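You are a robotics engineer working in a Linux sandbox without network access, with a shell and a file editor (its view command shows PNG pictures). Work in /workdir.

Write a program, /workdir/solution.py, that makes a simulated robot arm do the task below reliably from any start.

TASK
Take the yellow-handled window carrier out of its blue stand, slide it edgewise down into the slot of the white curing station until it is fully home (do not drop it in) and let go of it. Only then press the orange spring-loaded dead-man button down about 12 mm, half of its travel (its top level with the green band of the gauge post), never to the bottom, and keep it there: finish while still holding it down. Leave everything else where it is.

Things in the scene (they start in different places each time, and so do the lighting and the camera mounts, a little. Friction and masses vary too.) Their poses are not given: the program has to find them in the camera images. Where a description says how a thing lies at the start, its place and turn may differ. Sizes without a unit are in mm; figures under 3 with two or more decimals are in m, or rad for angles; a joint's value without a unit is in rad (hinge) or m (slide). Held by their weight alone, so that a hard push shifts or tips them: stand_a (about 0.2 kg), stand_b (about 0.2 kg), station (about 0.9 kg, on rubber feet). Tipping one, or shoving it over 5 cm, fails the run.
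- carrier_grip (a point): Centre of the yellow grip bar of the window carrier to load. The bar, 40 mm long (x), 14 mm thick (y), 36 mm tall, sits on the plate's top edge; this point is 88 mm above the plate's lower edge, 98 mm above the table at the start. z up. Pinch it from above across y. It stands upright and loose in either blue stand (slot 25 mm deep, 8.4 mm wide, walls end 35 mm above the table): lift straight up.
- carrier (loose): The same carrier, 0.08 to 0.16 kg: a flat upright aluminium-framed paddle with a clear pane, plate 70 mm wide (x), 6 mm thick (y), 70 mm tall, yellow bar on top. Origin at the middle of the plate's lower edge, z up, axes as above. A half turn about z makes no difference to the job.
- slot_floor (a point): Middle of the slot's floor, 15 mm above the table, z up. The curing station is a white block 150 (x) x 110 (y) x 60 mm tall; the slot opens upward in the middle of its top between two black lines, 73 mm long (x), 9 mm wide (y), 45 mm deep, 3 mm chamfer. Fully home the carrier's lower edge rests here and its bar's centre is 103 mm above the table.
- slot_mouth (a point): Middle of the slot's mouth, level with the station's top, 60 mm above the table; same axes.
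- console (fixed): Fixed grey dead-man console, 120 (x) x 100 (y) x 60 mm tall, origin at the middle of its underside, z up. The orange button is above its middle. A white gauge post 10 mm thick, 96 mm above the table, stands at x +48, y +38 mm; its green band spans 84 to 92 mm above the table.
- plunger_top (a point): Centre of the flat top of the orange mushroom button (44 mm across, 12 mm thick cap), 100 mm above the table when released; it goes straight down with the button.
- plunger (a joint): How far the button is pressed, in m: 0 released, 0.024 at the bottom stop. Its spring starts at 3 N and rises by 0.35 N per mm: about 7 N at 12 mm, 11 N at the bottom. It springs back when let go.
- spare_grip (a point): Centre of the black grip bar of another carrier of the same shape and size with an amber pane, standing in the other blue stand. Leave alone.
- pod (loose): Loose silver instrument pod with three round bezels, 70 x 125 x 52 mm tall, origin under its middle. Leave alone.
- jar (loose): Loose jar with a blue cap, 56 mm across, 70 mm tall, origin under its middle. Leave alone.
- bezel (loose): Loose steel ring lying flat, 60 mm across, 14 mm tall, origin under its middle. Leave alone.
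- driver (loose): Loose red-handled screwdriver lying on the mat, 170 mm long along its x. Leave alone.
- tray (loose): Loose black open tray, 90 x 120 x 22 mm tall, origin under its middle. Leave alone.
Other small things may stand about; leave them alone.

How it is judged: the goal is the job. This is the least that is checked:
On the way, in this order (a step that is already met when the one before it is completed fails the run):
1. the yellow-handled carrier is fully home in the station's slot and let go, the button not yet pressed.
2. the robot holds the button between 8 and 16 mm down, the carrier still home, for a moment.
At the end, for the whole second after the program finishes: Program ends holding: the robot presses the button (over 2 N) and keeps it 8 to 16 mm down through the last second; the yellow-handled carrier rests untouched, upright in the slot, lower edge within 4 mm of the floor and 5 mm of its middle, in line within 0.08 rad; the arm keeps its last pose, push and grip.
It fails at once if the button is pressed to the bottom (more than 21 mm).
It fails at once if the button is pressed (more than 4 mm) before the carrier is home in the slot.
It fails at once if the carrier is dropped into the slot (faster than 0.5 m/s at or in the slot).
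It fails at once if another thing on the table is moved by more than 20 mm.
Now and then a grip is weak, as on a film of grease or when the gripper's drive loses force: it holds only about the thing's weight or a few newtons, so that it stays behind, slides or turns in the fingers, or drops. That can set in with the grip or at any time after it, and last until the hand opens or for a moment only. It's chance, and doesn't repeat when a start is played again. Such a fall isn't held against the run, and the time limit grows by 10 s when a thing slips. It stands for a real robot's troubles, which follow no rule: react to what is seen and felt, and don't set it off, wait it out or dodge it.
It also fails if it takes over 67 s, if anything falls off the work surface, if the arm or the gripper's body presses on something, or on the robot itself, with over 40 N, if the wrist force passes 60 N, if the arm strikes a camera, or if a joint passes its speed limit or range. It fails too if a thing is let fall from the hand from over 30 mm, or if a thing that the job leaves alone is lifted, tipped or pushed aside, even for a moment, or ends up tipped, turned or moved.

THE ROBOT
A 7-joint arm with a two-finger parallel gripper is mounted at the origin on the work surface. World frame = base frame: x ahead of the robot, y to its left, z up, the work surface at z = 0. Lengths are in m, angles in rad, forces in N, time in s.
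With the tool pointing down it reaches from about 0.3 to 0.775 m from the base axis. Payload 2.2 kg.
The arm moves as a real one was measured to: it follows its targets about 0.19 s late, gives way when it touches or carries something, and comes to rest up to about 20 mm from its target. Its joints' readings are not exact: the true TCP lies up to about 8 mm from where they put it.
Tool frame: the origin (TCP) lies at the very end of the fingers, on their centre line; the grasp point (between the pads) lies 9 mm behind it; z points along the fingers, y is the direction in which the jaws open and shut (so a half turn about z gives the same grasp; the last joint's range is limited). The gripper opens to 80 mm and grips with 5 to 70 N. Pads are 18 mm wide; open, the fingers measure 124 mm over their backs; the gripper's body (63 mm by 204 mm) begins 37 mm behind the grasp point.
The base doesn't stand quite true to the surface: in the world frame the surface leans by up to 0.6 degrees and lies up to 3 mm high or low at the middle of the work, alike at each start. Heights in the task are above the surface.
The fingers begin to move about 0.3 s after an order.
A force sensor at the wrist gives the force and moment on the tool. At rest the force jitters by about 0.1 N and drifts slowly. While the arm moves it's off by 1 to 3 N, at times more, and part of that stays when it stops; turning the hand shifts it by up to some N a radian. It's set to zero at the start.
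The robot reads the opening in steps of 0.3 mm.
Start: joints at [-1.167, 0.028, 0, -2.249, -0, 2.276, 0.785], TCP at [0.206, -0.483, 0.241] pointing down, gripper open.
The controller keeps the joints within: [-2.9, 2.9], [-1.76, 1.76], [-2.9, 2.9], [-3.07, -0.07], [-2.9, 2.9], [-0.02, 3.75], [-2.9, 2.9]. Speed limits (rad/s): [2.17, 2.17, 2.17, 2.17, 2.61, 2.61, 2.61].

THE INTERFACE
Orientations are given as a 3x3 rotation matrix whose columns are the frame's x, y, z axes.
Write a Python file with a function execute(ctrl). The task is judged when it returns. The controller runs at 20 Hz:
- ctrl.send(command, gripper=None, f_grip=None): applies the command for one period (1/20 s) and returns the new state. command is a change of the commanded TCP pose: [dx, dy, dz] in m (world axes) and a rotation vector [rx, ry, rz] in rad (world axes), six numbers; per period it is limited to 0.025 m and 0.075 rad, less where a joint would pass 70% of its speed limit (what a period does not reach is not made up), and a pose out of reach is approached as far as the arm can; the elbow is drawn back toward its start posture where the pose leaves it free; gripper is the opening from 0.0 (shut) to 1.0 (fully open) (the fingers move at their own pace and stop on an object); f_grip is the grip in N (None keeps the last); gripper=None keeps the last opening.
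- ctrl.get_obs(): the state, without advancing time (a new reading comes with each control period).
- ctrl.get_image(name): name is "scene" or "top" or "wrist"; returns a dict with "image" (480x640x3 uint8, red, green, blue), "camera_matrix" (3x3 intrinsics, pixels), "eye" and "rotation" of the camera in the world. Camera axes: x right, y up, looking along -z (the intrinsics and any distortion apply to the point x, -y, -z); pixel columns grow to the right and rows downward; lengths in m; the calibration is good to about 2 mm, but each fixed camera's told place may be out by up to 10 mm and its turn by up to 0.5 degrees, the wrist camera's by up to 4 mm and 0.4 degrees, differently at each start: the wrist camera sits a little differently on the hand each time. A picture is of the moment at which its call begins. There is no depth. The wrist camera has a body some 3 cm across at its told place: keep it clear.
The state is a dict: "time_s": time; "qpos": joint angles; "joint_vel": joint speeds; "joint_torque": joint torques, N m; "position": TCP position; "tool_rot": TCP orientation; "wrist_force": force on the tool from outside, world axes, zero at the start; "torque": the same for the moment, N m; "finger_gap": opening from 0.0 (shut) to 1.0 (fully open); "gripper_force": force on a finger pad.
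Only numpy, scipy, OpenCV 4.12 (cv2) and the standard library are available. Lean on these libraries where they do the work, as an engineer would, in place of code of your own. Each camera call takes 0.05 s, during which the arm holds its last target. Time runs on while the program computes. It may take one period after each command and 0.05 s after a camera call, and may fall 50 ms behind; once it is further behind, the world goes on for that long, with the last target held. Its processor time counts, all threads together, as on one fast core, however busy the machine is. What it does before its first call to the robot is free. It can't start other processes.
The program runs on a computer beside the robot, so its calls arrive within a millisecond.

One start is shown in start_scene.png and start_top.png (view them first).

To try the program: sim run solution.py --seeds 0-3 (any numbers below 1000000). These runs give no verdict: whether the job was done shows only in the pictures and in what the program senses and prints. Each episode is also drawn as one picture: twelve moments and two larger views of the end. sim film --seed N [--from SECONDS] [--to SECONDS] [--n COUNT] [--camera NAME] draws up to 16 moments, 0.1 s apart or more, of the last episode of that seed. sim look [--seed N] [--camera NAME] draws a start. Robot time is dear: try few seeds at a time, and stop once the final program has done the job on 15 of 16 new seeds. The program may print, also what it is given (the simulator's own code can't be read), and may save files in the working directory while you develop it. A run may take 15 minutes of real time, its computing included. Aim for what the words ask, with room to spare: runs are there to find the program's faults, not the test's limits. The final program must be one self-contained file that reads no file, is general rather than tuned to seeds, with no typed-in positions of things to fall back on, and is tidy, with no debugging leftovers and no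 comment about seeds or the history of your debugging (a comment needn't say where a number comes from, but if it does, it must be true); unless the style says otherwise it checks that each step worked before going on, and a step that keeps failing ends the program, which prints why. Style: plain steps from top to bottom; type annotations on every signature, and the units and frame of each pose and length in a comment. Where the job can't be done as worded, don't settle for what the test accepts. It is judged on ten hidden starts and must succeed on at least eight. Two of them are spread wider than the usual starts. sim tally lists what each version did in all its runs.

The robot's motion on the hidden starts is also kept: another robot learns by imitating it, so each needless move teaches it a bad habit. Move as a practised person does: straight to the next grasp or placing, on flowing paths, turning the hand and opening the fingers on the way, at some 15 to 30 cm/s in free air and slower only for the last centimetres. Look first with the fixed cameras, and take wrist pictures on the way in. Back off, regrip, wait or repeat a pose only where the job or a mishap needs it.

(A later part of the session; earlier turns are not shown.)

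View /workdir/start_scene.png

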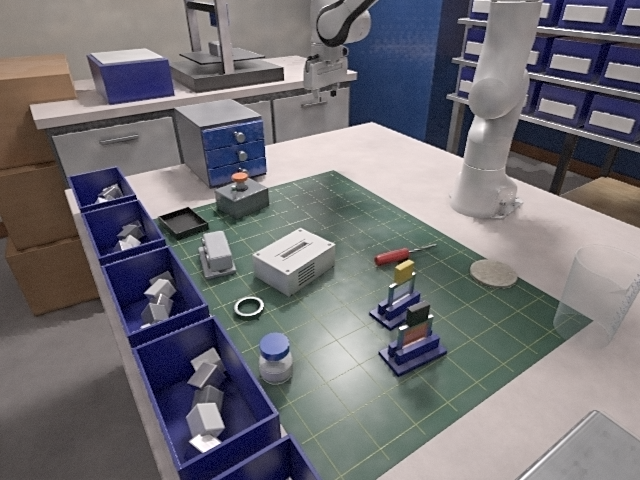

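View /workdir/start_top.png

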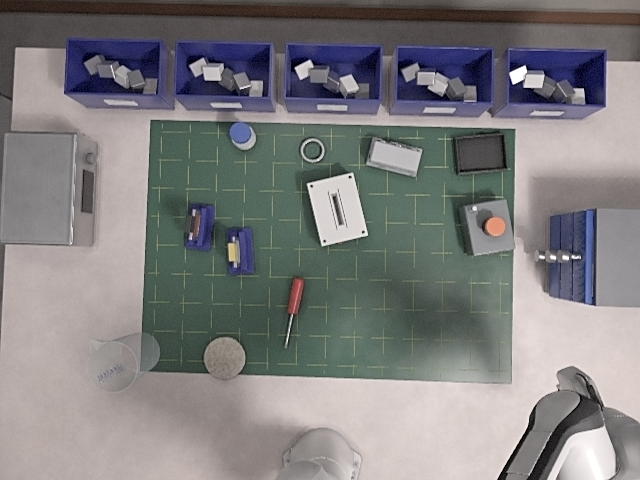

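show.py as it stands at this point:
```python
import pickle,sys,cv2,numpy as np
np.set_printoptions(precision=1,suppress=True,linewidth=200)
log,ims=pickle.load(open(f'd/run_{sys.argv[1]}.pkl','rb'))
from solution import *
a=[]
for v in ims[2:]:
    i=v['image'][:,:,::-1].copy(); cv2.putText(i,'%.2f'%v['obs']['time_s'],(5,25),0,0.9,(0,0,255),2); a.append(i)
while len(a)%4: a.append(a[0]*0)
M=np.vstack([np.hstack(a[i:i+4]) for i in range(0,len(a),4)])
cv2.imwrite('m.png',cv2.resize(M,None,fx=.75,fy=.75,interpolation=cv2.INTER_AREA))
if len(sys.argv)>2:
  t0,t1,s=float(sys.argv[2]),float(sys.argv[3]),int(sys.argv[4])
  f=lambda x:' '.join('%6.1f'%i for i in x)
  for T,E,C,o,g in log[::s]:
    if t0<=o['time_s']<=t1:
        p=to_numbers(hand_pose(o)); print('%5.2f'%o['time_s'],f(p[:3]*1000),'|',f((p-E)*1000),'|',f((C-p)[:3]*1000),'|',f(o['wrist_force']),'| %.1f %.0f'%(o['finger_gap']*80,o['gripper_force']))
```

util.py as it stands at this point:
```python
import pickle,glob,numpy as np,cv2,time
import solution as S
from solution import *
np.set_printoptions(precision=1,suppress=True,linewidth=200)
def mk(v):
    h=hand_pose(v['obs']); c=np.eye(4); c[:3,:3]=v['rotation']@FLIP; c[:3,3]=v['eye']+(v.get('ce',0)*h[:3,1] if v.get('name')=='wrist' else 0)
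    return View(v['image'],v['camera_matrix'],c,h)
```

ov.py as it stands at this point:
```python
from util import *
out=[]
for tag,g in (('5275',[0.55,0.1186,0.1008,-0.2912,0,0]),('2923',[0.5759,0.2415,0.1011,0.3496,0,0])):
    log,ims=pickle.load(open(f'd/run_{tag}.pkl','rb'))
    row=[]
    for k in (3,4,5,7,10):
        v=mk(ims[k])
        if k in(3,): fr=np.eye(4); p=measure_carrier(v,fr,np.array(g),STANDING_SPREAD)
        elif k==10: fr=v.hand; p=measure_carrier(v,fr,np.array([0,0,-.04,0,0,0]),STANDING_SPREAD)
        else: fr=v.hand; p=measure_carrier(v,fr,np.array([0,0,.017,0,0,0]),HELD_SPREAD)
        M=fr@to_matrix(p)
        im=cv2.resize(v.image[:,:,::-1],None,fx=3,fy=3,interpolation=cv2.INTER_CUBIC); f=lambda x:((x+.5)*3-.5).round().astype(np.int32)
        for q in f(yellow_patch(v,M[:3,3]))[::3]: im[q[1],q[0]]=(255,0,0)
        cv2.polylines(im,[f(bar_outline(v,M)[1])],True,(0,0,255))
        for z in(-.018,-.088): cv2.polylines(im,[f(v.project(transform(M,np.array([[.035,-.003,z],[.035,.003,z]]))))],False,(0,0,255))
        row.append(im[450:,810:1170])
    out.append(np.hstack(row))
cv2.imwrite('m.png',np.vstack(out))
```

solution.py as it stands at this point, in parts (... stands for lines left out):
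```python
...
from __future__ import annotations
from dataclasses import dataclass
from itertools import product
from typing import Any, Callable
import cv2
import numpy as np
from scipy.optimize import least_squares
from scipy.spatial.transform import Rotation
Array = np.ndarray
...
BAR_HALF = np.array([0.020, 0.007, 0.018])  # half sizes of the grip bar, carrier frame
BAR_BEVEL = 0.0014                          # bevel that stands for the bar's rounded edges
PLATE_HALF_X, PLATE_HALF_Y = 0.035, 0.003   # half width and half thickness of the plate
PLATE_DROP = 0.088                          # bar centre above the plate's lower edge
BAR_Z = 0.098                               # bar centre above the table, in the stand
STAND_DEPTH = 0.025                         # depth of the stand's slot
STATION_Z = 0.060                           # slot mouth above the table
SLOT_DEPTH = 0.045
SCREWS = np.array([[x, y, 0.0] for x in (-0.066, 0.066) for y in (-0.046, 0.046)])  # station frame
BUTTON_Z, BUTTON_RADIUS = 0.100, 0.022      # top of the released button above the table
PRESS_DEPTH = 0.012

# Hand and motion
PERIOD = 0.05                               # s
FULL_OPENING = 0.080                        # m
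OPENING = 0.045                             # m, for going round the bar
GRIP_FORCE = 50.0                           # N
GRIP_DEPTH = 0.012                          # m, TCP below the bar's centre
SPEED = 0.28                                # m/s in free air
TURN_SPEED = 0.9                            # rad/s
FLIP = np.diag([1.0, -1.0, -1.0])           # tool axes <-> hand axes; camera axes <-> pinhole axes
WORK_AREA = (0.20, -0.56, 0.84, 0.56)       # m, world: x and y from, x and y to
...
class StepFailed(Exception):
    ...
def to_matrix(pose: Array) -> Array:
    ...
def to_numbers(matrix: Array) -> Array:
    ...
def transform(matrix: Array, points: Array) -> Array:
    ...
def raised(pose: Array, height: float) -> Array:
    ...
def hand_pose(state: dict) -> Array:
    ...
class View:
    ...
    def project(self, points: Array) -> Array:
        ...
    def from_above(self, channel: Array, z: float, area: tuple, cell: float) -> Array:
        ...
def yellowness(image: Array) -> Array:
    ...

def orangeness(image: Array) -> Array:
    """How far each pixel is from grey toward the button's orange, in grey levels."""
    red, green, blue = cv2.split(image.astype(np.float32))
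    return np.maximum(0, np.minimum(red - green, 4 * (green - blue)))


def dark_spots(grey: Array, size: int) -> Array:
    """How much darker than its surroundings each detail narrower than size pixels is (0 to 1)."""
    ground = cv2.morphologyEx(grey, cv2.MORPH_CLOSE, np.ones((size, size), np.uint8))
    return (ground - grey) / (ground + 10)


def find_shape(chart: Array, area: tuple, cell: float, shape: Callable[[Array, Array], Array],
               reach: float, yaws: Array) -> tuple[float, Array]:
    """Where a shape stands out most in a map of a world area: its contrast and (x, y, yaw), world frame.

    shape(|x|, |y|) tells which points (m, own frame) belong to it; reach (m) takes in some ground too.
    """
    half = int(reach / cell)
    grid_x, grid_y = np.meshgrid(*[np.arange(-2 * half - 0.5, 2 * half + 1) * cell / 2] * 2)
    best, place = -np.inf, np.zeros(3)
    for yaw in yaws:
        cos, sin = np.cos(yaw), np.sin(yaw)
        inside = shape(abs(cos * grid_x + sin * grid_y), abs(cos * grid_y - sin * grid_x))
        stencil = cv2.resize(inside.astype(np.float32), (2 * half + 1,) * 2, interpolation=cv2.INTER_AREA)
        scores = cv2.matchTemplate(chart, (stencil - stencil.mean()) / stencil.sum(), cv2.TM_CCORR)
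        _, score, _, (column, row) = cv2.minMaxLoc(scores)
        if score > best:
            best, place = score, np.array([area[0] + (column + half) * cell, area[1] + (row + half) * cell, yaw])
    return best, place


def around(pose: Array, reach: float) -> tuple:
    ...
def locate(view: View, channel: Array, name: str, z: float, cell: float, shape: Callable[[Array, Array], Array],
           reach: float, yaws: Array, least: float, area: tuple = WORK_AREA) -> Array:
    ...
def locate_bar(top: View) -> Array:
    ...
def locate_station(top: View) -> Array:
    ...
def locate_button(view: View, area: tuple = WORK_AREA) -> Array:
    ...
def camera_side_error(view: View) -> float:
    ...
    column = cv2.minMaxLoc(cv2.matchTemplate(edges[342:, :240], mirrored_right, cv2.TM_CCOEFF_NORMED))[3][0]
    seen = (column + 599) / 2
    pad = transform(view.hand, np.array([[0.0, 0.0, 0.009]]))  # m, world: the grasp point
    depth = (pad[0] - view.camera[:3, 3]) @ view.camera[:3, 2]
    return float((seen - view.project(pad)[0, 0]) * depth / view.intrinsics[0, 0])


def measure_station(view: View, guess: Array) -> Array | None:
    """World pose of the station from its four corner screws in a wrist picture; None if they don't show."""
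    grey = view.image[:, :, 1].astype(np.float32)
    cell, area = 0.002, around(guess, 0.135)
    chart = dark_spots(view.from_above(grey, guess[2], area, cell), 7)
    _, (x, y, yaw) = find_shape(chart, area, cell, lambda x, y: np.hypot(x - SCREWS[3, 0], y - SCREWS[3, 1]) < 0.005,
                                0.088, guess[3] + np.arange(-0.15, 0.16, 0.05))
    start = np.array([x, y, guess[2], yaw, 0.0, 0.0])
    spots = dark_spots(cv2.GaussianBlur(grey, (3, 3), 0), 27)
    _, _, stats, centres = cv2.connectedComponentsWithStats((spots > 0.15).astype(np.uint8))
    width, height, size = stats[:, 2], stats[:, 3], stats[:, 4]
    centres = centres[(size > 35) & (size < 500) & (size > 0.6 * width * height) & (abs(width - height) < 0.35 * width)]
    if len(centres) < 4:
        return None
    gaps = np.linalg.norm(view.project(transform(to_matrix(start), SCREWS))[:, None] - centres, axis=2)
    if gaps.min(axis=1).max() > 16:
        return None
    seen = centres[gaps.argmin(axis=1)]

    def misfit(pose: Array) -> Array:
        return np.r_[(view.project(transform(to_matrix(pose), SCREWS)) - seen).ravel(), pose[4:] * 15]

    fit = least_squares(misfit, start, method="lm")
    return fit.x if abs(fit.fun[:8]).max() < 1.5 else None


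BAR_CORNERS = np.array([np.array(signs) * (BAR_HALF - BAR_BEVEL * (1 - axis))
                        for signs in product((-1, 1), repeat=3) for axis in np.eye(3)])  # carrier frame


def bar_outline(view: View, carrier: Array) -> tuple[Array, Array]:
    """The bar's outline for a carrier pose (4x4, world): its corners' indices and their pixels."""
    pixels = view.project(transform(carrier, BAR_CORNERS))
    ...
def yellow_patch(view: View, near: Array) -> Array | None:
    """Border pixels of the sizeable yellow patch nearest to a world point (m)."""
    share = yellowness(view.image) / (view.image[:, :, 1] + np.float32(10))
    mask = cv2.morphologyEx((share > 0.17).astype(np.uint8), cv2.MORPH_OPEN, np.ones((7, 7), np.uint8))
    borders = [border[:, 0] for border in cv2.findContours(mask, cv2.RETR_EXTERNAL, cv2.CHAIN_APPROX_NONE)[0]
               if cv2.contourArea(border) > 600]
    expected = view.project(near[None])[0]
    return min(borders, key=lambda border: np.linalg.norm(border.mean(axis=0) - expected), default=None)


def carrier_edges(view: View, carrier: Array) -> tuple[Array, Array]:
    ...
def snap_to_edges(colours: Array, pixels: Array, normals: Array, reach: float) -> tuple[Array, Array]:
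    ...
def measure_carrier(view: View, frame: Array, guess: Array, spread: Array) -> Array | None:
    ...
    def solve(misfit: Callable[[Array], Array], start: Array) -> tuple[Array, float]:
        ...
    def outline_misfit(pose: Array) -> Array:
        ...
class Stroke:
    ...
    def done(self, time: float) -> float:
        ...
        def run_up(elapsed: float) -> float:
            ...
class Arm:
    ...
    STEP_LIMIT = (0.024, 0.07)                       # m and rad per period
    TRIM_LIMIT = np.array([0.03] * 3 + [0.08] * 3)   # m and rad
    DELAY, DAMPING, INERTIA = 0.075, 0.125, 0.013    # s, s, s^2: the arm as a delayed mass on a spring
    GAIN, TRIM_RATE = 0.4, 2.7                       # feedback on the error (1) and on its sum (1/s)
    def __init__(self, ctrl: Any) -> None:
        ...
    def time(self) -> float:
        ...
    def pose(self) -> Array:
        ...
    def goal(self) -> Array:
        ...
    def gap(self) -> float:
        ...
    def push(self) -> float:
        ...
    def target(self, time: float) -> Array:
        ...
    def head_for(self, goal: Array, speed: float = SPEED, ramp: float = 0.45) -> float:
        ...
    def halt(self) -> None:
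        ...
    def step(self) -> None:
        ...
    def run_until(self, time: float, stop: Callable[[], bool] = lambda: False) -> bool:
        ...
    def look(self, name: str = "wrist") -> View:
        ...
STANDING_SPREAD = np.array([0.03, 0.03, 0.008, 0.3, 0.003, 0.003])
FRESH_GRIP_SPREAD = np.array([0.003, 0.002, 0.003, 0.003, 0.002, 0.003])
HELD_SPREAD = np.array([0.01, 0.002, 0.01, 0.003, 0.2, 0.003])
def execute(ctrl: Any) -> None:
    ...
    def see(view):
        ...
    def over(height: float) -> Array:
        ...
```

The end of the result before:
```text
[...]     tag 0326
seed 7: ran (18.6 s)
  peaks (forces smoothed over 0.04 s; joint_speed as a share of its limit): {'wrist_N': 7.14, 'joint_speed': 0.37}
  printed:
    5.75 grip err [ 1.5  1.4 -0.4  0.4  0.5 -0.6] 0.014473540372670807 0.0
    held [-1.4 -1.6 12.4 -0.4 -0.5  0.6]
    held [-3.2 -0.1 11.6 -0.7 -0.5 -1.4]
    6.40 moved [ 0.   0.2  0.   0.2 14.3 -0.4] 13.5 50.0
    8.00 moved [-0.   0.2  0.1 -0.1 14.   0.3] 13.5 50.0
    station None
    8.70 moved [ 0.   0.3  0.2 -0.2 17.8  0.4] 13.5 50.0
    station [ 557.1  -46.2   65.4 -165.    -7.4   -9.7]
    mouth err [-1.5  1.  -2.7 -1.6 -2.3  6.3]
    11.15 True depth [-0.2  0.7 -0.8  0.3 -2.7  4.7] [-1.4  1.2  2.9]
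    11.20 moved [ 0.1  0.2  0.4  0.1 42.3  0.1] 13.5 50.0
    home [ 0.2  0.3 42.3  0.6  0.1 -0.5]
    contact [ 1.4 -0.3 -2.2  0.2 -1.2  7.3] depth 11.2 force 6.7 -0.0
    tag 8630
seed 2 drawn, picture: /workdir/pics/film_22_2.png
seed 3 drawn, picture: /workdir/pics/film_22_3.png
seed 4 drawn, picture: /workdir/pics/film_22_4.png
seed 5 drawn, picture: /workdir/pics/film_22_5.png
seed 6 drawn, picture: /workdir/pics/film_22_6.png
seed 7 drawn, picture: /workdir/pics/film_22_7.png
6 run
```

```bash
cd /workdir; python3 show.py 7914 4 11 2; cp m.png m1.png; python3 show.py 4808 7.5 9.2 1; cp m.png m2.png; python3 show.py 4900; python3 -c "
import cv2,numpy as np
cv2.imwrite('m.png',np.vstack([cv2.imread(f) for f in ('m1.png','m2.png','m.png')]))"
```

View /workdir/m.png

```text
 4.11  453.9  281.1  148.3 |    2.6    3.0    4.1    8.4   20.4   -8.3 |    0.1   -0.7  -13.6 |   -0.2    0.9    0.1 | 45.1 0
 4.21  454.0  280.7  142.6 |    3.8    2.5    4.9   12.1   18.3   -6.5 |   -1.5   -1.0  -14.9 |   -0.3    1.4    0.4 | 45.1 0
 4.31  454.0  279.6  136.4 |    4.5    1.3    2.9    9.6   12.5   -3.9 |   -3.4   -0.2  -17.4 |    0.3    0.8    0.2 | 45.1 0
 4.41  453.0  278.3  129.2 |    3.7    0.0   -0.4    4.1    7.6   -3.0 |   -3.9    1.3  -19.4 |   -0.2    0.7    0.2 | 45.1 0
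 4.51  451.0  277.6  120.8 |    1.9   -0.6   -2.7   -1.2    4.6   -3.4 |   -2.5    2.4  -18.1 |   -0.9    1.0    0.6 | 45.1 0
 4.61  449.0  277.8  112.1 |    0.1   -0.3   -2.7   -2.7    4.1   -3.3 |   -0.3    2.3  -14.3 |   -0.1    0.2    0.1 | 45.1 0
 4.71  448.0  278.4  104.7 |   -0.7    0.3   -1.1   -1.9    4.9   -2.5 |    1.3    1.6  -10.1 |   -0.0    0.4    0.2 | 45.1 0
 4.81  447.8  278.5   99.0 |   -0.7    0.5    0.8   -1.8    5.0   -1.6 |    1.8    1.1   -6.4 |    0.2    1.2   -0.6 | 45.1 0
 4.91  448.1  278.1   95.3 |   -0.3    0.2    1.7   -2.5    4.0   -1.7 |    1.6    1.4   -3.8 |   -0.1    0.6   -0.4 | 45.1 0
 5.01  448.6  277.6   93.2 |    0.2   -0.3    1.4   -2.8    2.0   -2.9 |    0.9    2.1   -3.7 |   -0.1    0.6   -0.5 | 45.1 0
 5.11  449.0  277.5   92.1 |    0.6   -0.4    0.5   -2.4   -0.5   -4.2 |    0.2    2.4   -2.9 |    0.1    0.5   -0.3 | 45.1 0
 5.21  449.1  277.6   91.3 |    0.8   -0.3   -0.3   -1.2   -2.5   -5.7 |   -0.2    2.4   -1.7 |   -0.2    0.6   -0.1 | 42.8 0
 5.31  449.1  277.8   90.9 |    0.7   -0.1   -0.8    0.2   -3.9   -7.4 |   -0.4    2.2   -0.9 |   -0.2    0.9    0.0 | 34.2 0
 5.41  449.0  278.0   90.6 |    0.7    0.0   -1.0   -0.0   -4.7   -8.4 |   -0.5    2.0   -0.4 |   -0.4    1.0    0.2 | 24.3 0
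 5.51  448.9  278.3   90.5 |    0.5    0.3   -1.1   -4.4   -4.0   -7.2 |   -0.5    1.6    0.1 |   -0.5    0.3    0.4 | 14.5 1
 5.66  449.0  278.6   90.4 |    0.7    0.7   -1.2  -11.5   -3.8   -4.4 |   -0.8    0.9    5.2 |   -0.6    0.2    3.7 | 13.5 50
 5.76  449.1  278.7   90.5 |    0.7    0.8   -1.5  -12.9   -3.0   -2.8 |   -1.1    0.6   17.8 |   -0.0    0.5   -0.4 | 13.5 50
 5.86  449.2  279.5   91.8 |    0.9    1.6   -4.1  -11.0   -1.7    3.0 |   -1.4   -0.6   34.7 |   -0.5   -0.2   -1.9 | 13.5 50
 5.96  451.0  280.8   98.5 |    2.7    2.9   -7.4   -8.2   -6.5   11.6 |   -4.0   -2.9   50.0 |   -0.5    1.0   -2.7 | 13.5 50
 6.06  452.1  280.4  112.4 |    3.8    2.4   -9.6   -6.1   -7.2   11.8 |   -6.5   -3.4   56.5 |   -0.4    0.6   -1.8 | 13.5 50
 6.21  452.2  279.3  145.0 |    3.8    1.3   -6.6   -4.0   -6.3    3.0 |   -7.9   -3.2   55.6 |   -0.1    0.9   -1.2 | 13.5 50
 6.31  451.1  279.0  167.8 |    2.7    1.1   -3.8   -3.6   -9.4   -0.5 |   -7.4  -14.1   46.0 |   -0.1    1.6   -1.6 | 13.5 50
 6.41  449.6  275.9  189.7 |    1.3   -0.1   -1.0   -3.8   -9.4   -2.1 |   -5.7  -29.2   30.1 |   -0.9    1.6   -0.8 | 13.5 50
 6.51  450.8  266.6  207.2 |    2.3   -1.4    1.8   -3.9  -10.2   -2.4 |   -6.7  -43.4   13.5 |   -0.2    1.9    0.6 | 13.5 50
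 6.61  453.1  249.6  216.4 |    4.4   -2.4    2.5   -3.0  -10.7   -1.9 |  -10.3  -52.4    3.8 |   -0.2    1.6   -0.6 | 13.5 50
 6.71  454.5  225.6  217.4 |    5.5   -2.9    0.9   -1.5   -6.5   -3.0 |  -13.3  -51.8    5.5 |    1.1    1.7   -1.5 | 13.5 50
 6.81  454.4  198.1  215.4 |    5.0   -2.8   -1.2   -0.1    2.6   -5.9 |  -14.4  -50.9    8.3 |    1.4    1.3   -0.5 | 13.5 50
 6.91  453.7  170.8  214.5 |    4.0   -2.2   -2.2    0.6    9.2   -7.8 |  -14.3  -51.0   10.3 |   -0.5    1.0   -0.7 | 13.5 50
 7.01  452.5  143.5  215.2 |    2.4   -1.5   -1.5    0.2   12.5   -7.3 |  -13.1  -51.5   10.2 |    0.5    0.9   -1.2 | 13.5 50
 7.11  451.0  115.7  216.9 |    0.5   -1.3    0.3   -1.2   13.6   -3.8 |  -11.1  -51.5    8.2 |    0.6    1.2   -0.5 | 13.5 50
 7.21  449.4   87.5  218.8 |   -1.4   -1.4    2.1   -3.2   14.0    1.7 |   -8.4  -50.9    5.4 |    0.3    1.0   -0.7 | 13.5 50
 7.31  447.9   59.5  219.9 |   -3.3   -1.5    3.3   -5.4   14.8    8.0 |   -5.2  -50.5    2.9 |   -0.1    0.6   -0.7 | 13.5 50
 7.41  447.0   31.4  220.2 |   -4.7   -1.5    3.6   -5.6   14.8    9.6 |   -2.2  -50.0    1.4 |   -0.3   -0.1   -1.2 | 13.5 50
 7.51  447.2    3.6  219.7 |   -4.8   -1.3    3.1   -4.7   11.0    8.1 |   -0.5  -49.4    1.1 |    0.7    0.5   -1.6 | 13.5 50
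 7.61  447.5  -23.6  219.4 |   -4.9   -0.6    2.8   -3.3    5.7    6.9 |    0.7  -40.0    0.8 |    0.4   -0.0   -0.2 | 13.5 50
 7.76  446.0  -57.3  219.7 |   -6.9    3.5    3.1   -0.3   -0.3    8.5 |    4.1  -21.1   -2.9 |   -1.0   -0.5   -1.5 | 13.5 50
 7.86  444.9  -70.2  219.5 |   -8.2    7.5    3.0    1.1   -2.4    9.3 |    7.2  -14.0  -10.0 |   -0.9   -0.6   -0.7 | 13.5 50
 7.96  445.0  -77.9  217.1 |   -7.9    8.7    2.8    0.1   -5.5    8.6 |    8.4  -12.1  -17.5 |   -0.6    0.1   -0.2 | 13.5 50
 8.06  446.3  -82.6  211.3 |   -6.1    6.9    2.3   -1.3   -7.4    6.7 |    7.6  -13.7  -22.5 |   -0.2    1.0    0.1 | 13.5 50
 8.16  447.5  -87.3  202.1 |   -3.9    3.2    1.6   -1.7   -6.5    4.6 |    6.0  -10.3  -22.1 |    0.1    0.3   -0.5 | 13.5 50
 8.26  448.1  -91.8  191.1 |   -2.0   -0.3    0.8   -0.5   -2.6    2.4 |    4.7   -5.5  -16.5 |    0.1    0.5   -1.6 | 13.5 50
 8.41  448.3  -95.5  176.7 |   -0.2   -2.6    0.0    5.8    4.9   -0.4 |    3.7   -0.3   -5.2 |    0.5    0.3   -1.7 | 13.5 50
 8.51  448.5  -95.8  171.3 |    0.6   -2.3   -0.1   10.9    7.6   -1.5 |    3.2    1.0   -2.8 |   -0.0    0.2   -1.8 | 13.5 50
 8.61  449.4  -95.2  169.0 |    1.7   -1.5    0.2   14.8    6.0   -1.9 |    1.5    0.7   -6.4 |    0.1    0.4   -1.6 | 13.5 50
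 8.71  450.3  -94.8  167.3 |    2.6   -1.1    0.6   16.6    1.6   -2.2 |   -0.4    0.6  -10.6 |    0.3    0.5   -1.2 | 13.5 50
 8.81  449.9  -94.7  163.7 |    2.3   -1.3    0.8   16.8   -1.6   -2.7 |   -0.9    1.1  -12.6 |    0.4    0.1   -0.7 | 13.5 50
 8.91  448.6  -94.9  158.4 |    0.9   -1.7    0.8   15.5   -1.8   -3.6 |    0.3    1.9  -11.3 |   -0.1    0.5   -1.0 | 13.5 50
 9.01  447.4  -94.9  152.7 |   -0.3   -1.9    0.8   12.8   -0.0   -5.0 |    1.9    2.6   -8.0 |   -0.6    0.6   -1.2 | 13.5 50
 9.11  447.0  -94.5  148.1 |   -0.7   -1.8    0.8   10.4    1.7   -6.2 |    2.7    2.8   -4.5 |   -0.2    0.6   -1.4 | 13.5 50
 9.21  447.3  -93.9  145.1 |   -0.4   -1.3    0.6    8.8    2.3   -7.0 |    2.6    2.6   -2.2 |    0.2    0.4   -1.8 | 13.5 50
 9.31  447.6  -93.5  143.5 |   -0.1   -0.9    0.2    7.8    1.9   -7.1 |    2.3    2.2   -5.7 |    0.1    0.6   -1.2 | 13.5 50
 9.41  448.2  -93.2  142.2 |    0.5   -0.7   -0.2    6.0   -0.4   -5.7 |    1.6    2.0  -10.3 |   -0.0    0.8   -0.6 | 13.5 50
 9.51  448.5  -93.1  139.3 |    0.8   -0.6   -0.2    2.9   -3.1   -3.7 |    1.0    2.0  -12.8 |   -0.2    0.1   -0.9 | 13.5 50
 7.50  528.7   12.1  198.6 |   -6.2    3.5    1.5    2.9   18.7    1.0 |   12.7   -4.9  -20.1 |    1.6   -0.5   -0.4 | 13.5 50
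 7.55  529.9   10.7  193.2 |   -5.0    2.1    1.2    3.1   20.5    1.3 |   12.0   -3.5  -17.8 |    2.3   -0.6   -0.3 | 13.5 50
 7.60  531.2    9.5  187.7 |   -3.8    0.8    0.9    2.8   20.1    1.5 |   10.9   -1.9  -14.6 |    2.3   -0.4   -0.6 | 13.5 50
 7.65  532.4    8.5  182.3 |   -2.5   -0.1    0.6    2.2   18.6    1.4 |    9.6   -0.6  -10.9 |    2.0   -0.1   -1.0 | 13.5 50
 7.75  534.5    7.6  173.5 |   -0.5   -1.1    0.2    1.1   15.5    0.8 |    6.9    1.1   -3.6 |    2.5   -0.6   -1.6 | 13.5 50
 7.80  535.0    7.5  170.4 |    0.1   -1.1    0.1    1.0   14.9    0.5 |    6.5    1.3   -1.5 |    2.6   -0.5   -1.8 | 13.5 50
 7.85  535.4    7.5  168.2 |    0.4   -1.1    0.1    1.0   14.6    0.3 |    6.6    1.5   -0.9 |    2.3   -0.6   -1.3 | 13.5 50
 7.90  535.7    7.5  166.9 |    0.7   -1.1    0.2    0.9   13.8    0.1 |    6.8    1.6   -1.9 |    2.4   -0.1   -1.3 | 13.5 50
 7.95  536.2    7.5  166.1 |    1.0   -1.1    0.5    0.9   12.3    0.0 |    7.1    1.6   -4.2 |    1.9    0.1   -1.0 | 13.5 50
 8.00  536.8    7.5  165.6 |    1.3   -1.1    0.7    1.0   10.0   -0.0 |    7.3    1.7   -6.2 |    1.9   -0.0   -0.8 | 13.5 50
 8.05  537.4    7.5  164.9 |    1.5   -1.0    1.1    1.1    7.4    0.0 |    7.4    1.7   -8.1 |    2.2   -0.3   -0.7 | 13.5 50
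 8.10  538.1    7.5  163.8 |    1.6   -1.0    1.4    1.0    4.9    0.2 |    7.5    1.7   -9.7 |    1.9   -0.8   -0.9 | 13.5 50
 8.15  538.7    7.5  162.2 |    1.3   -0.9    1.6    0.8    3.1    0.5 |    7.7    1.7  -10.6 |    2.1   -0.9   -0.4 | 13.5 50
 8.20  539.2    7.4  160.1 |    0.8   -0.8    1.7    0.3    1.9    0.9 |    7.9    1.8  -10.6 |    2.3   -0.6   -0.8 | 13.5 50
 8.25  539.6    7.4  157.6 |    0.1   -0.8    1.6   -0.5    1.4    1.5 |    8.3    1.8   -9.8 |    2.3   -0.3   -0.3 | 13.5 50
 8.30  539.9    7.4  154.8 |   -0.8   -0.7    1.3   -1.5    1.5    2.0 |    8.8    1.9   -8.3 |    2.1   -0.1   -0.5 | 13.5 50
 8.35  540.0    7.4  152.0 |   -1.7   -0.6    0.8   -2.6    1.9    2.7 |    9.5    1.9   -6.3 |    2.0   -0.2   -1.0 | 13.5 50
 8.40  540.2    7.4  149.4 |   -2.5   -0.4    0.4   -3.6    2.5    3.2 |   10.1    1.8   -4.1 |    1.6   -0.4   -1.3 | 13.5 50
 8.45  540.5    7.5  147.2 |   -3.1   -0.2   -0.0   -4.4    3.1    3.8 |   10.6    1.7   -2.0 |    1.5   -0.4   -1.3 | 13.5 50
 8.50  541.0    7.7  145.5 |   -3.3   -0.0   -0.3   -4.8    3.5    4.2 |   10.8    1.6   -0.2 |    1.4   -0.4   -1.3 | 13.5 50
 8.55  541.6    7.8  144.3 |   -3.1    0.2   -0.5   -5.0    3.6    4.4 |   10.7    1.3    0.7 |    1.9   -0.5   -1.5 | 13.5 50
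 8.60  542.5    7.9  143.7 |   -2.6    0.3   -0.5   -4.8    3.4    4.6 |   10.4    1.1   -0.6 |    1.9   -0.8   -1.5 | 13.5 50
 8.65  543.3    8.1  143.4 |   -1.8    0.5   -0.4   -4.3    2.9    4.6 |    9.9    0.8   -3.3 |    2.2   -0.8   -1.0 | 13.5 50
 8.70  544.2    8.2  143.2 |   -1.0    0.6   -0.3   -3.6    1.8    4.4 |    9.1    0.6   -6.0 |    2.2   -0.6   -0.8 | 13.5 50
 8.75  544.9    8.2  142.7 |   -0.3    0.6   -0.2   -2.8    0.3    4.2 |    8.2    0.4   -8.6 |    2.1   -0.6   -0.8 | 13.5 50
 8.80  545.4    8.2  141.7 |    0.2    0.6   -0.1   -2.1   -1.1    3.9 |    7.4    0.3  -10.5 |    2.4   -0.5   -0.3 | 13.5 50
 8.85  545.7    8.2  140.0 |    0.5    0.6    0.1   -1.6   -2.0    3.7 |    6.9    0.2  -11.5 |    1.8   -0.5   -0.6 | 13.5 50
 8.90  545.9    8.2  137.7 |    0.7    0.6    0.2   -1.4   -2.3    3.5 |    6.6    0.1  -11.4 |    2.4   -0.2   -0.4 | 13.5 50
 8.95  546.0    8.1  135.1 |    0.7    0.6    0.4   -1.3   -2.2    3.2 |    6.4    0.1  -11.6 |   -0.7   -0.6    8.8 | 13.5 50
```

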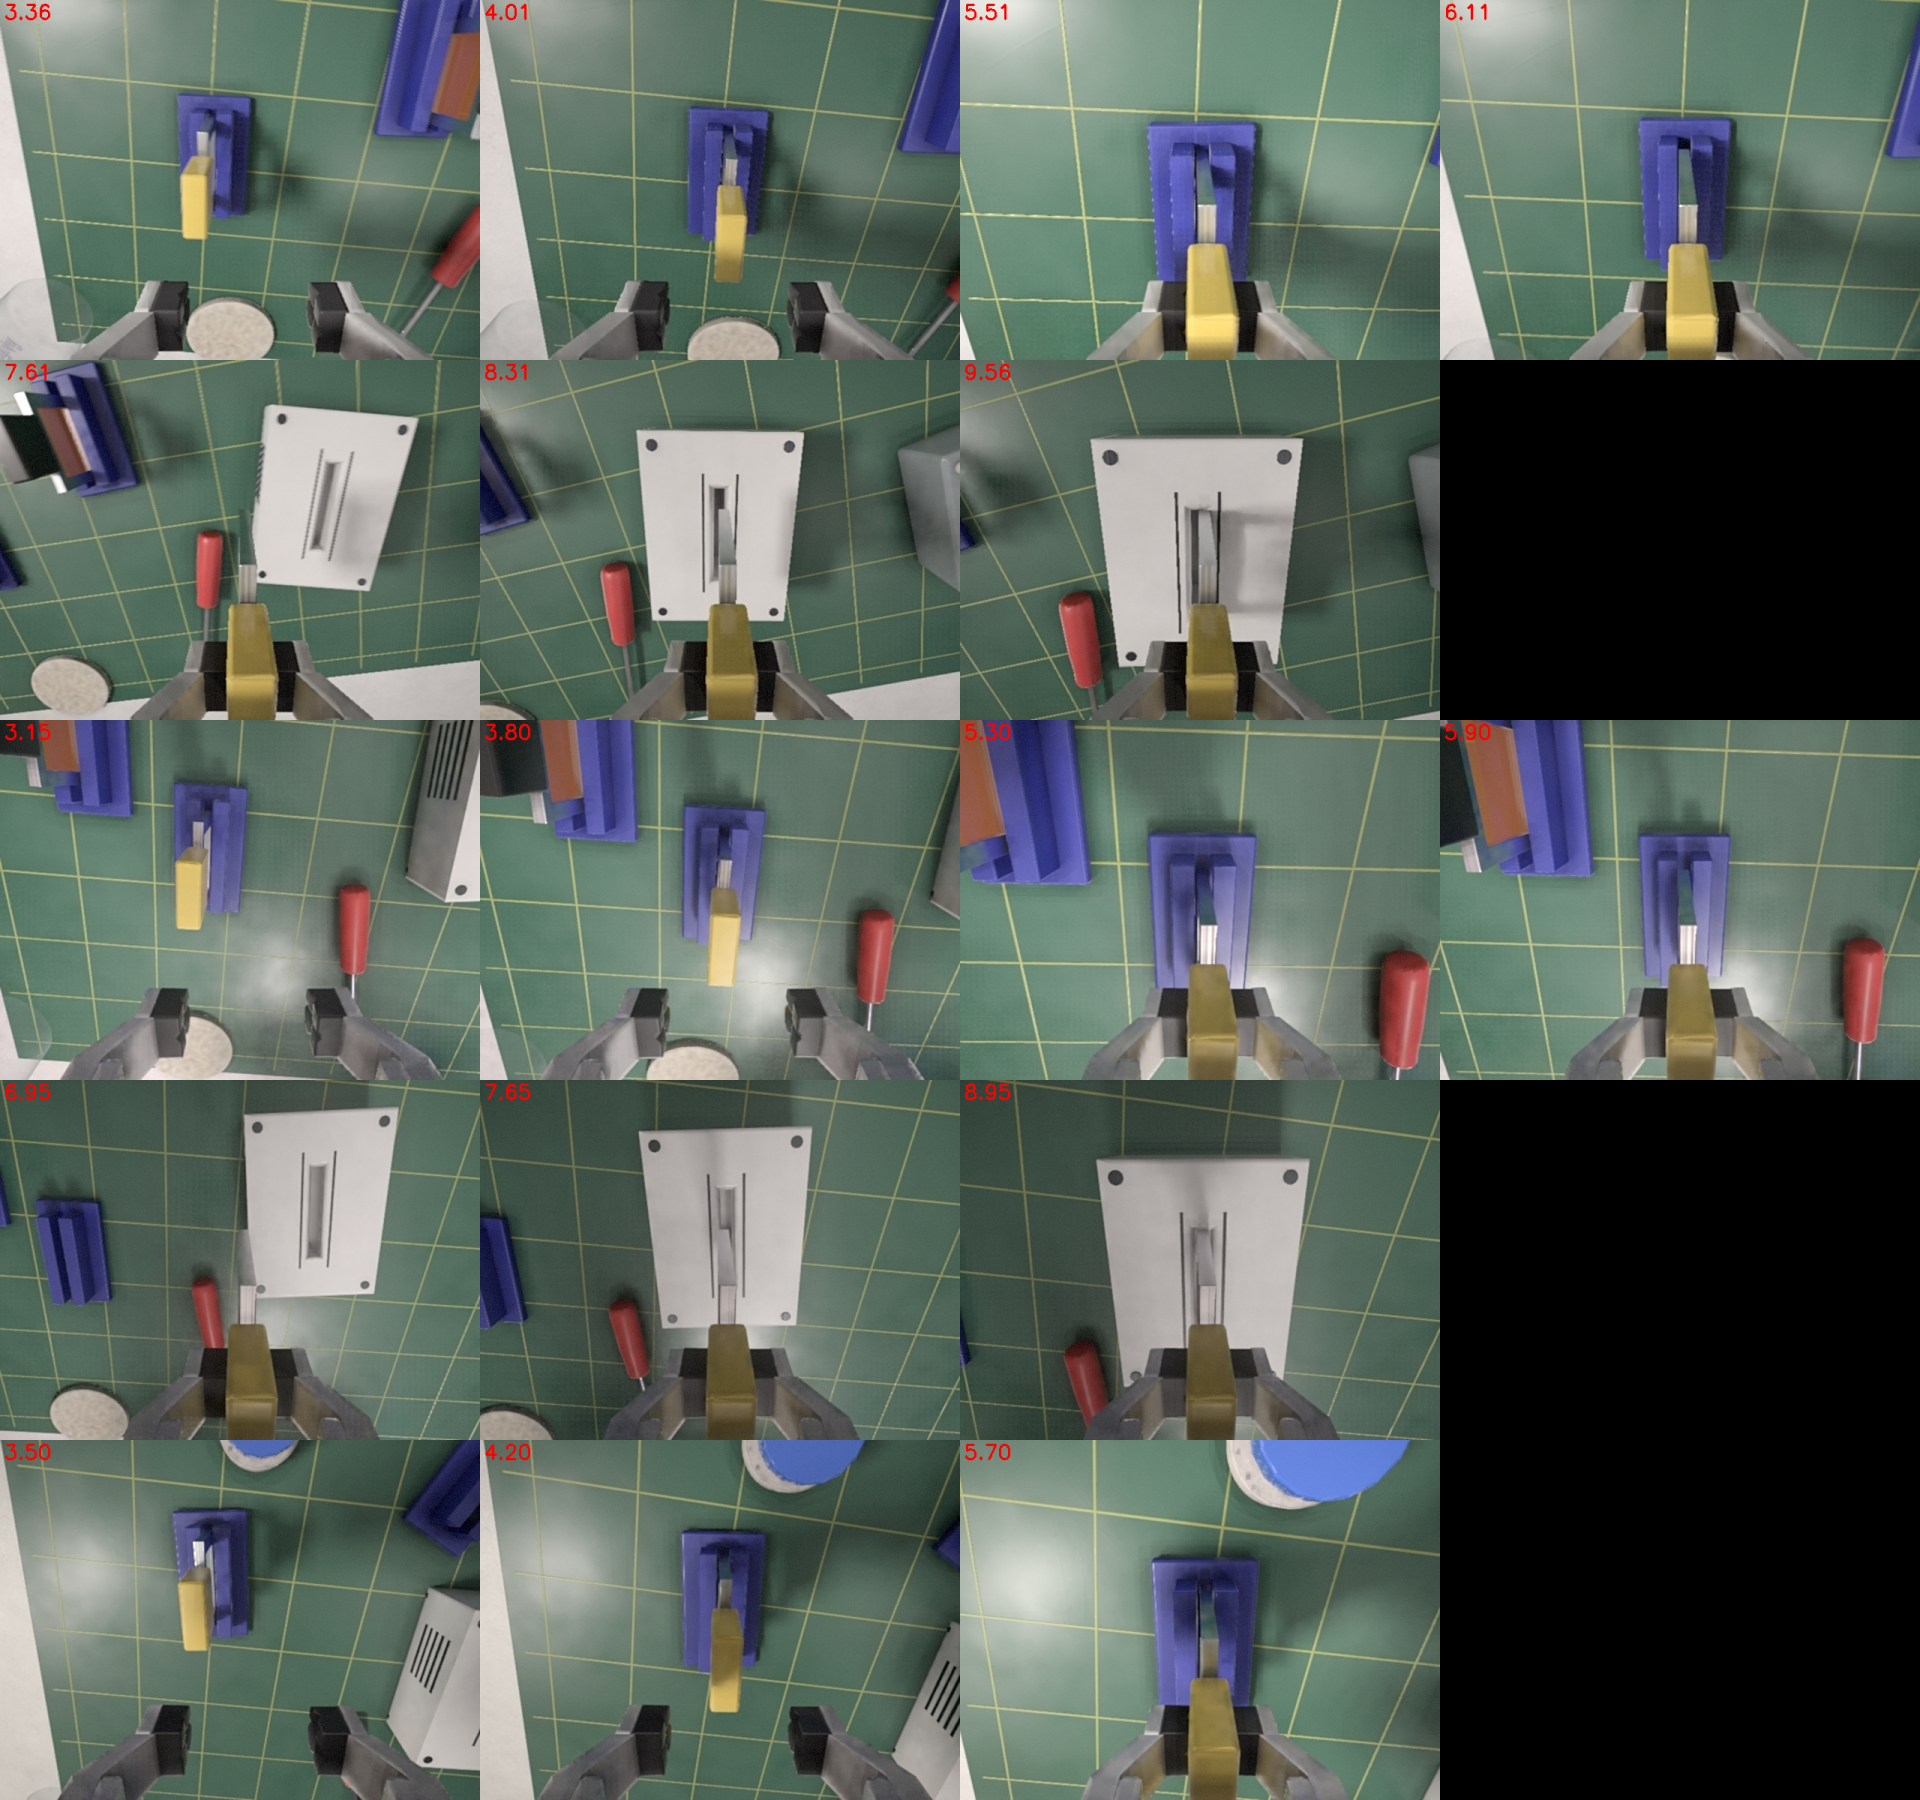

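```bash
cd /workdir; cat > ov.py <<'E'
from util import *
out=[]
for tag,h1,h2,st in (('7914',[-.5,0,13.1,0,4,0],[-1.3,.2,14.8,.3,3.9,18.3],[447.4,-92.8,64.,-240.8,-12.6,-9.6]),('4808',[-1.2,0,12.8,0,4,0],[-2.9,-.4,12.2,1.3,4.2,6.9],[543.3,6.4,61.9,128.8,-10.6,-7.7])):
    log,ims=pickle.load(open(f'd/run_{tag}.pkl','rb'))
    row=[]
    for k in (5,7,8):
        v=mk(ims[k])
        im=cv2.resize(v.image[:,:,::-1],None,fx=4,fy=4,interpolation=cv2.INTER_CUBIC); f=lambda x:((x+.5)*4-.5).round().astype(np.int32)
        for h,col in((h1,(0,0,255)),(h2,(255,0,0))):
            M=v.hand@to_matrix(np.array(h)/1000)
            cv2.polylines(im,[f(bar_outline(v,M)[1])],True,col)
            for z in(-.018,-.088): cv2.polylines(im,[f(v.project(transform(M,np.array([[.035,-.003,z],[.035,.003,z]]))))],False,col)
        M=to_matrix(np.array(st)/1000)
        if k>5: cv2.polylines(im,[f(v.project(transform(M,np.array([[.0395,-.0075,0],[.0395,.0075,0],[-.0395,.0075,0],[-.0395,-.0075,0]]))))],True,(0,160,0))
        row.append(im[560:1520,1020:1580])
    out.append(np.hstack(row))
cv2.imwrite('m.png',np.vstack(out))
E
python3 ov.py
```

View /workdir/m.png

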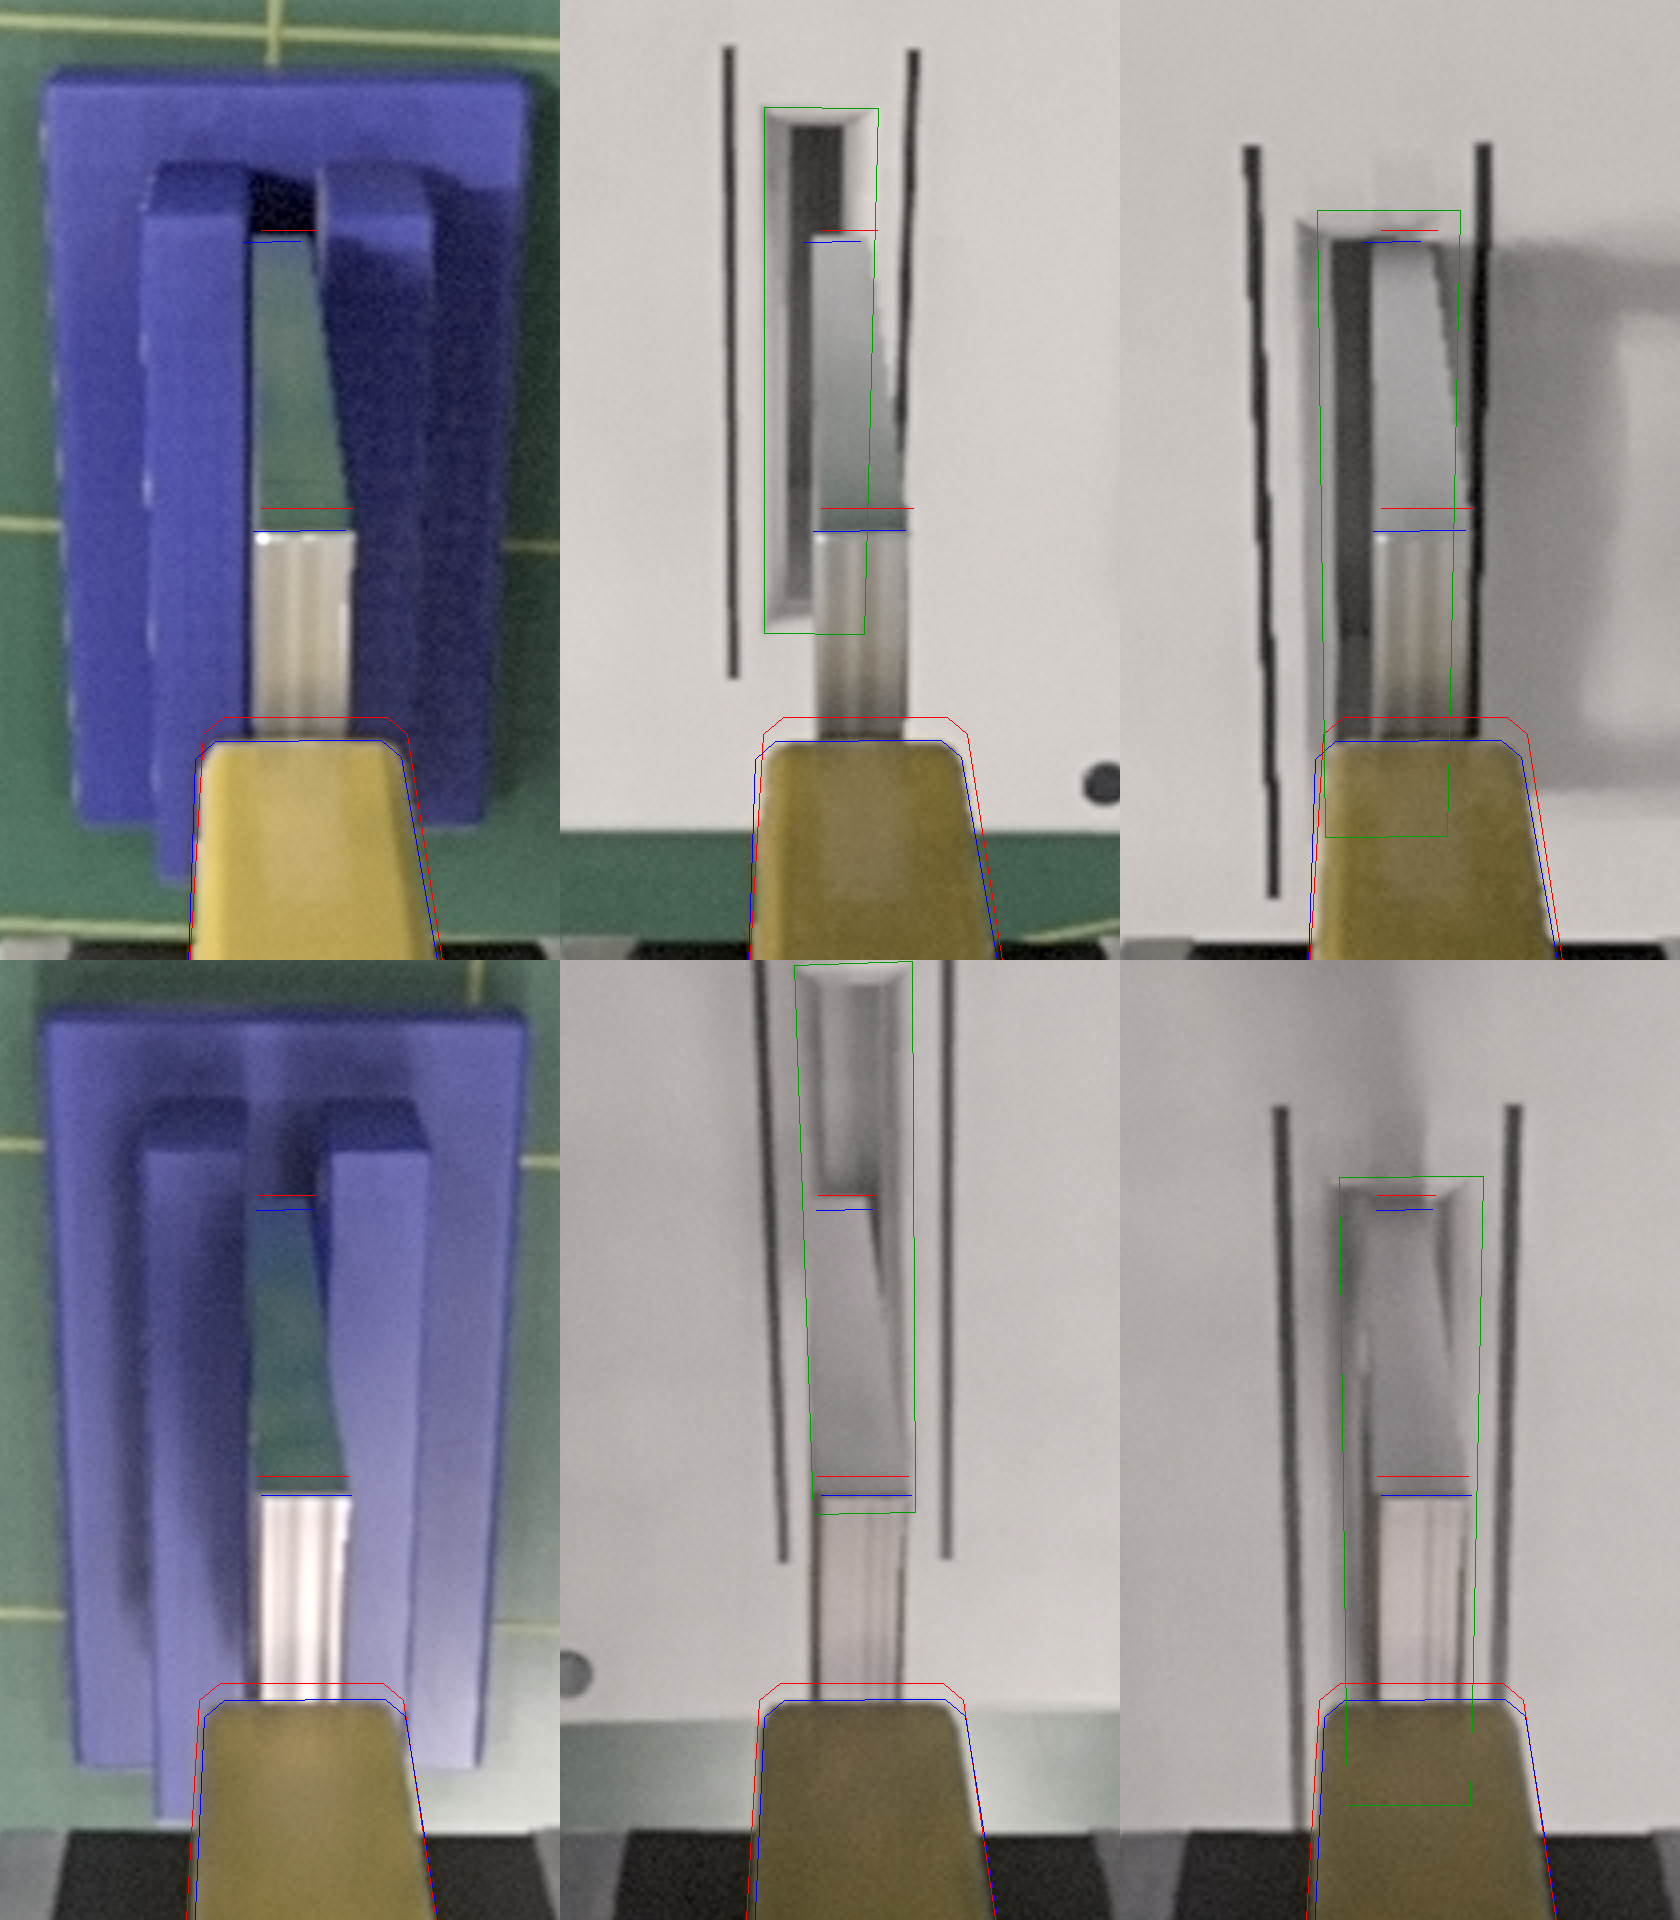

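```bash
cd /workdir; python3 - <<'E'
s=open('solution.py').read()
a=s.index('def measure_station'); b=s.index('BAR_CORNERS =')
s=s[:a]+'''def measure_station(view: View, guess: Array, spread: Array) -> Array | None:
    """World pose of the station from its corner screws in a wrist picture; None if too few of them show.

    guess and the result are six numbers; spread (m, rad) is how far the guess may be out.
    """
    grey = cv2.GaussianBlur(view.image[:, :, 1], (3, 3), 0)
    ground = cv2.morphologyEx(grey, cv2.MORPH_CLOSE, np.ones((31, 31), np.uint8))
    _, _, stats, spots = cv2.connectedComponentsWithStats((grey < 0.82 * ground).astype(np.uint8))
    width, height, size = stats[:, 2:].T
    pixel = np.linalg.norm(guess[:3] - view.camera[:3, 3]) / view.intrinsics[0, 0]  # m at the station
    spots = spots[(abs(np.sqrt(size / (np.pi / 4)) * pixel / SCREW_SIZE - 1) < 0.4)
                  & (size > 0.66 * width * height) & (abs(width - height) < 0.25 * width)]
    if len(spots) < 2:
        return None

    # Lay each screw on each spot in turn and keep the shift that puts the most screws on spots.
    offsets = (spots - view.project(transform(to_matrix(guess), SCREWS))[:, None]) * pixel
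    shifts = offsets[np.linalg.norm(offsets, axis=2) < 1.5 * spread[0] + 0.005]
    if not len(shifts):
        return None
    gaps = np.linalg.norm(offsets - shifts[:, None, None], axis=3)
    tolerance = 0.005 + 0.1 * spread[3]
    gaps = gaps[np.minimum(gaps.min(axis=2), tolerance).sum(axis=1).argmin()]
    found = gaps.min(axis=1) < tolerance
    if found.sum() < 2:
        return None
    screws, seen = SCREWS[found], spots[gaps.argmin(axis=1)[found]]
    fit = least_squares(lambda pose: np.r_[(view.project(transform(to_matrix(pose), screws)) - seen).ravel() / 0.3,
                                           (pose - guess) / spread], guess, method="lm")
    return fit.x if abs(fit.fun).max() < 4 else None


'''+s[b:]
a=s.index('def dark_spots'); b=s.index('def find_shape')
s=s[:a]+s[b:]
s=s.replace("BUTTON_Z, BUTTON_RADIUS","SCREW_SIZE = 0.0075                         # across a screw's head\nBUTTON_Z, BUTTON_RADIUS",1)
s=s.replace('''    mask = cv2.morphologyEx((share > 0.17).astype(np.uint8), cv2.MORPH_OPEN, np.ones((7, 7), np.uint8))
''','''    # The plate's shoulder mirrors the bar's yellow, so keep only what is wider than the plate.
    width = int(0.0085 * view.intrinsics[0, 0] / np.linalg.norm(near - view.camera[:3, 3])) | 1
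    mask = cv2.morphologyEx((share > 0.17).astype(np.uint8), cv2.MORPH_OPEN, np.ones((7, width), np.uint8))
''')
open('solution.py','w').write(s)
E
cat > t1.py <<'E'
from util import *
R=np.array([.03,.03,.01,.15,.012,.012]); F=np.array([.004,.004,.002,.02,.003,.003])
for f in sorted(glob.glob('d/run_*')):
    log,ims=pickle.load(open(f,'rb')); print(f)
    st=locate_station(mk(ims[0])); sp=R; print('     ',st*1000)
    for im in ims[6:11]:
        v=mk(im); t=time.process_time(); p=measure_station(v,st,sp); t=time.process_time()-t
        print('%5.2f'%im['obs']['time_s'],None if p is None else p*1000,v.hand[:3,3]*1000,round(t,3))
        if p is not None: st=p; sp=F if sp is not R else np.array([.006,.006,.004,.03,.008,.008])
log,ims=pickle.load(open('d/run_4900.pkl','rb')); v=mk(ims[4]); print(measure_carrier(v,v.hand,np.array([.0011,0,.0128,0,0,0]),FRESH_GRIP_SPREAD)*1000)
E
python3 t1.py
```

```text
d/run_0326.pkl
      [480. -56.  60. 100.   0.   0.]
 7.15 [488.4 -50.9  68.5  78.3  -7.3  -3.2] [504.5   3.2 222.4] 0.013
 7.85 [487.7 -50.8  67.5  80.8  -8.9  -9.7] [474.6 -55.4 189.4] 0.008
10.15 None [489.9 -49.   97.5] 0.004
11.25 [487.3 -48.8  67.4  82.7  -8.9  -9.6] [496.3 -48.2 130. ] 0.007
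12.90 None [ 378.5 -367.7  161.5] 0.004
d/run_0478.pkl
      [ 536. -164.   60. -100.    0.    0.]
 7.55 [ 539.6 -160.1   67.3  -90.1   -7.9   -1.6] [516.2 -94.4 224.4] 0.01
 8.25 [ 539.1 -159.8   65.6  -90.4   -7.1   -6.7] [ 537.9 -165.9  186.3] 0.006
10.85 None [ 541.4 -158.4   91.7] 0.004
11.95 [ 538.9 -158.    65.8  -87.4   -7.2   -6.7] [ 544.9 -158.4  128. ] 0.006
13.10 None [ 422.1 -321.7  157.7] 0.004
d/run_2923.pkl
      [600.   0.  60. 100.   0.   0.]
 7.67 [612.5 -15.5  66.6 151.2  -8.3  -8.4] [592.8  80.  217.1] 0.009
 8.32 [612.  -15.2  65.7 152.4  -9.1  -9.6] [604.5  -8.1 182. ] 0.007
 9.28 [611.7 -14.4  65.8 154.6  -8.1  -9.6] [613.8 -14.4 146.2] 0.007
11.82 None [611.8 -14.2  91. ] 0.004
13.07 [611.4 -13.7  65.4 153.1  -8.   -9.6] [617.3 -13.4 122.4] 0.007
d/run_4808.pkl
      [532.   8.  60. 100.   0.   0.]
 6.95 [544.1   6.4  62.9 126.6  -8.7  -6.6] [513.6  64.1 212.8] 0.008
 7.65 [543.3   6.4  61.7 128.6 -10.6  -7.7] [532.4   8.5 182.3] 0.007
 8.95 [542.7   7.8  61.5 130.5 -10.6  -7.7] [546.    8.1 135.1] 0.006
d/run_4900.pkl
      [504.  32.  60.   0.   0.   0.]
d/run_5275.pkl
      [ 540.  -96.   60. -300.    0.    0.]
 7.12 [ 539.4  -98.9   65.8 -282.5   -0.7    0.4] [544.1 -19.8 214.1] 0.009
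 7.72 [ 538.9  -98.9   65.6 -279.4   -7.7   -3.5] [538.7 -95.5 188. ] 0.007
 8.67 [ 538.5  -97.8   65.8 -278.5   -8.7   -3.8] [540.2 -97.8 145.7] 0.007
11.22 None [539.6 -98.1  91.1] 0.004
12.47 [ 538.6  -97.3   65.8 -278.8   -8.7   -3.8] [545.  -98.8 121. ] 0.007
d/run_7914.pkl
      [ 452.  -88.   60. -200.    0.    0.]
 7.61 [ 447.8  -94.5   65.8 -242.1  -12.1   -9.6] [447.5 -23.6 219.4] 0.008
 8.31 [ 447.4  -92.7   64.1 -240.7  -12.7  -11. ] [448.2 -93.5 185.7] 0.006
 9.56 [ 447.   -90.7   64.1 -238.5  -11.5  -10.5] [449.5 -93.3 138.6] 0.007
d/run_8630.pkl
      [ 552.  -48.   60. -200.    0.    0.]
 7.95 [ 557.7  -46.5   66.6 -166.1   -9.2   -1.1] [549.   11.2 219.1] 0.008
 8.65 [ 557.1  -46.2   65.5 -165.5   -8.6   -7.6] [552.8 -49.6 186.5] 0.006
11.15 None [559.8 -45.5  96. ] 0.003
12.25 [ 556.7  -44.4   65.4 -162.8   -8.5   -7.6] [566.4 -45.7 128.7] 0.006
13.70 None [ 499.  -322.5  161.8] 0.003
[-0.5  0.2 12.1 -5.1  0.1 -0. ]
```

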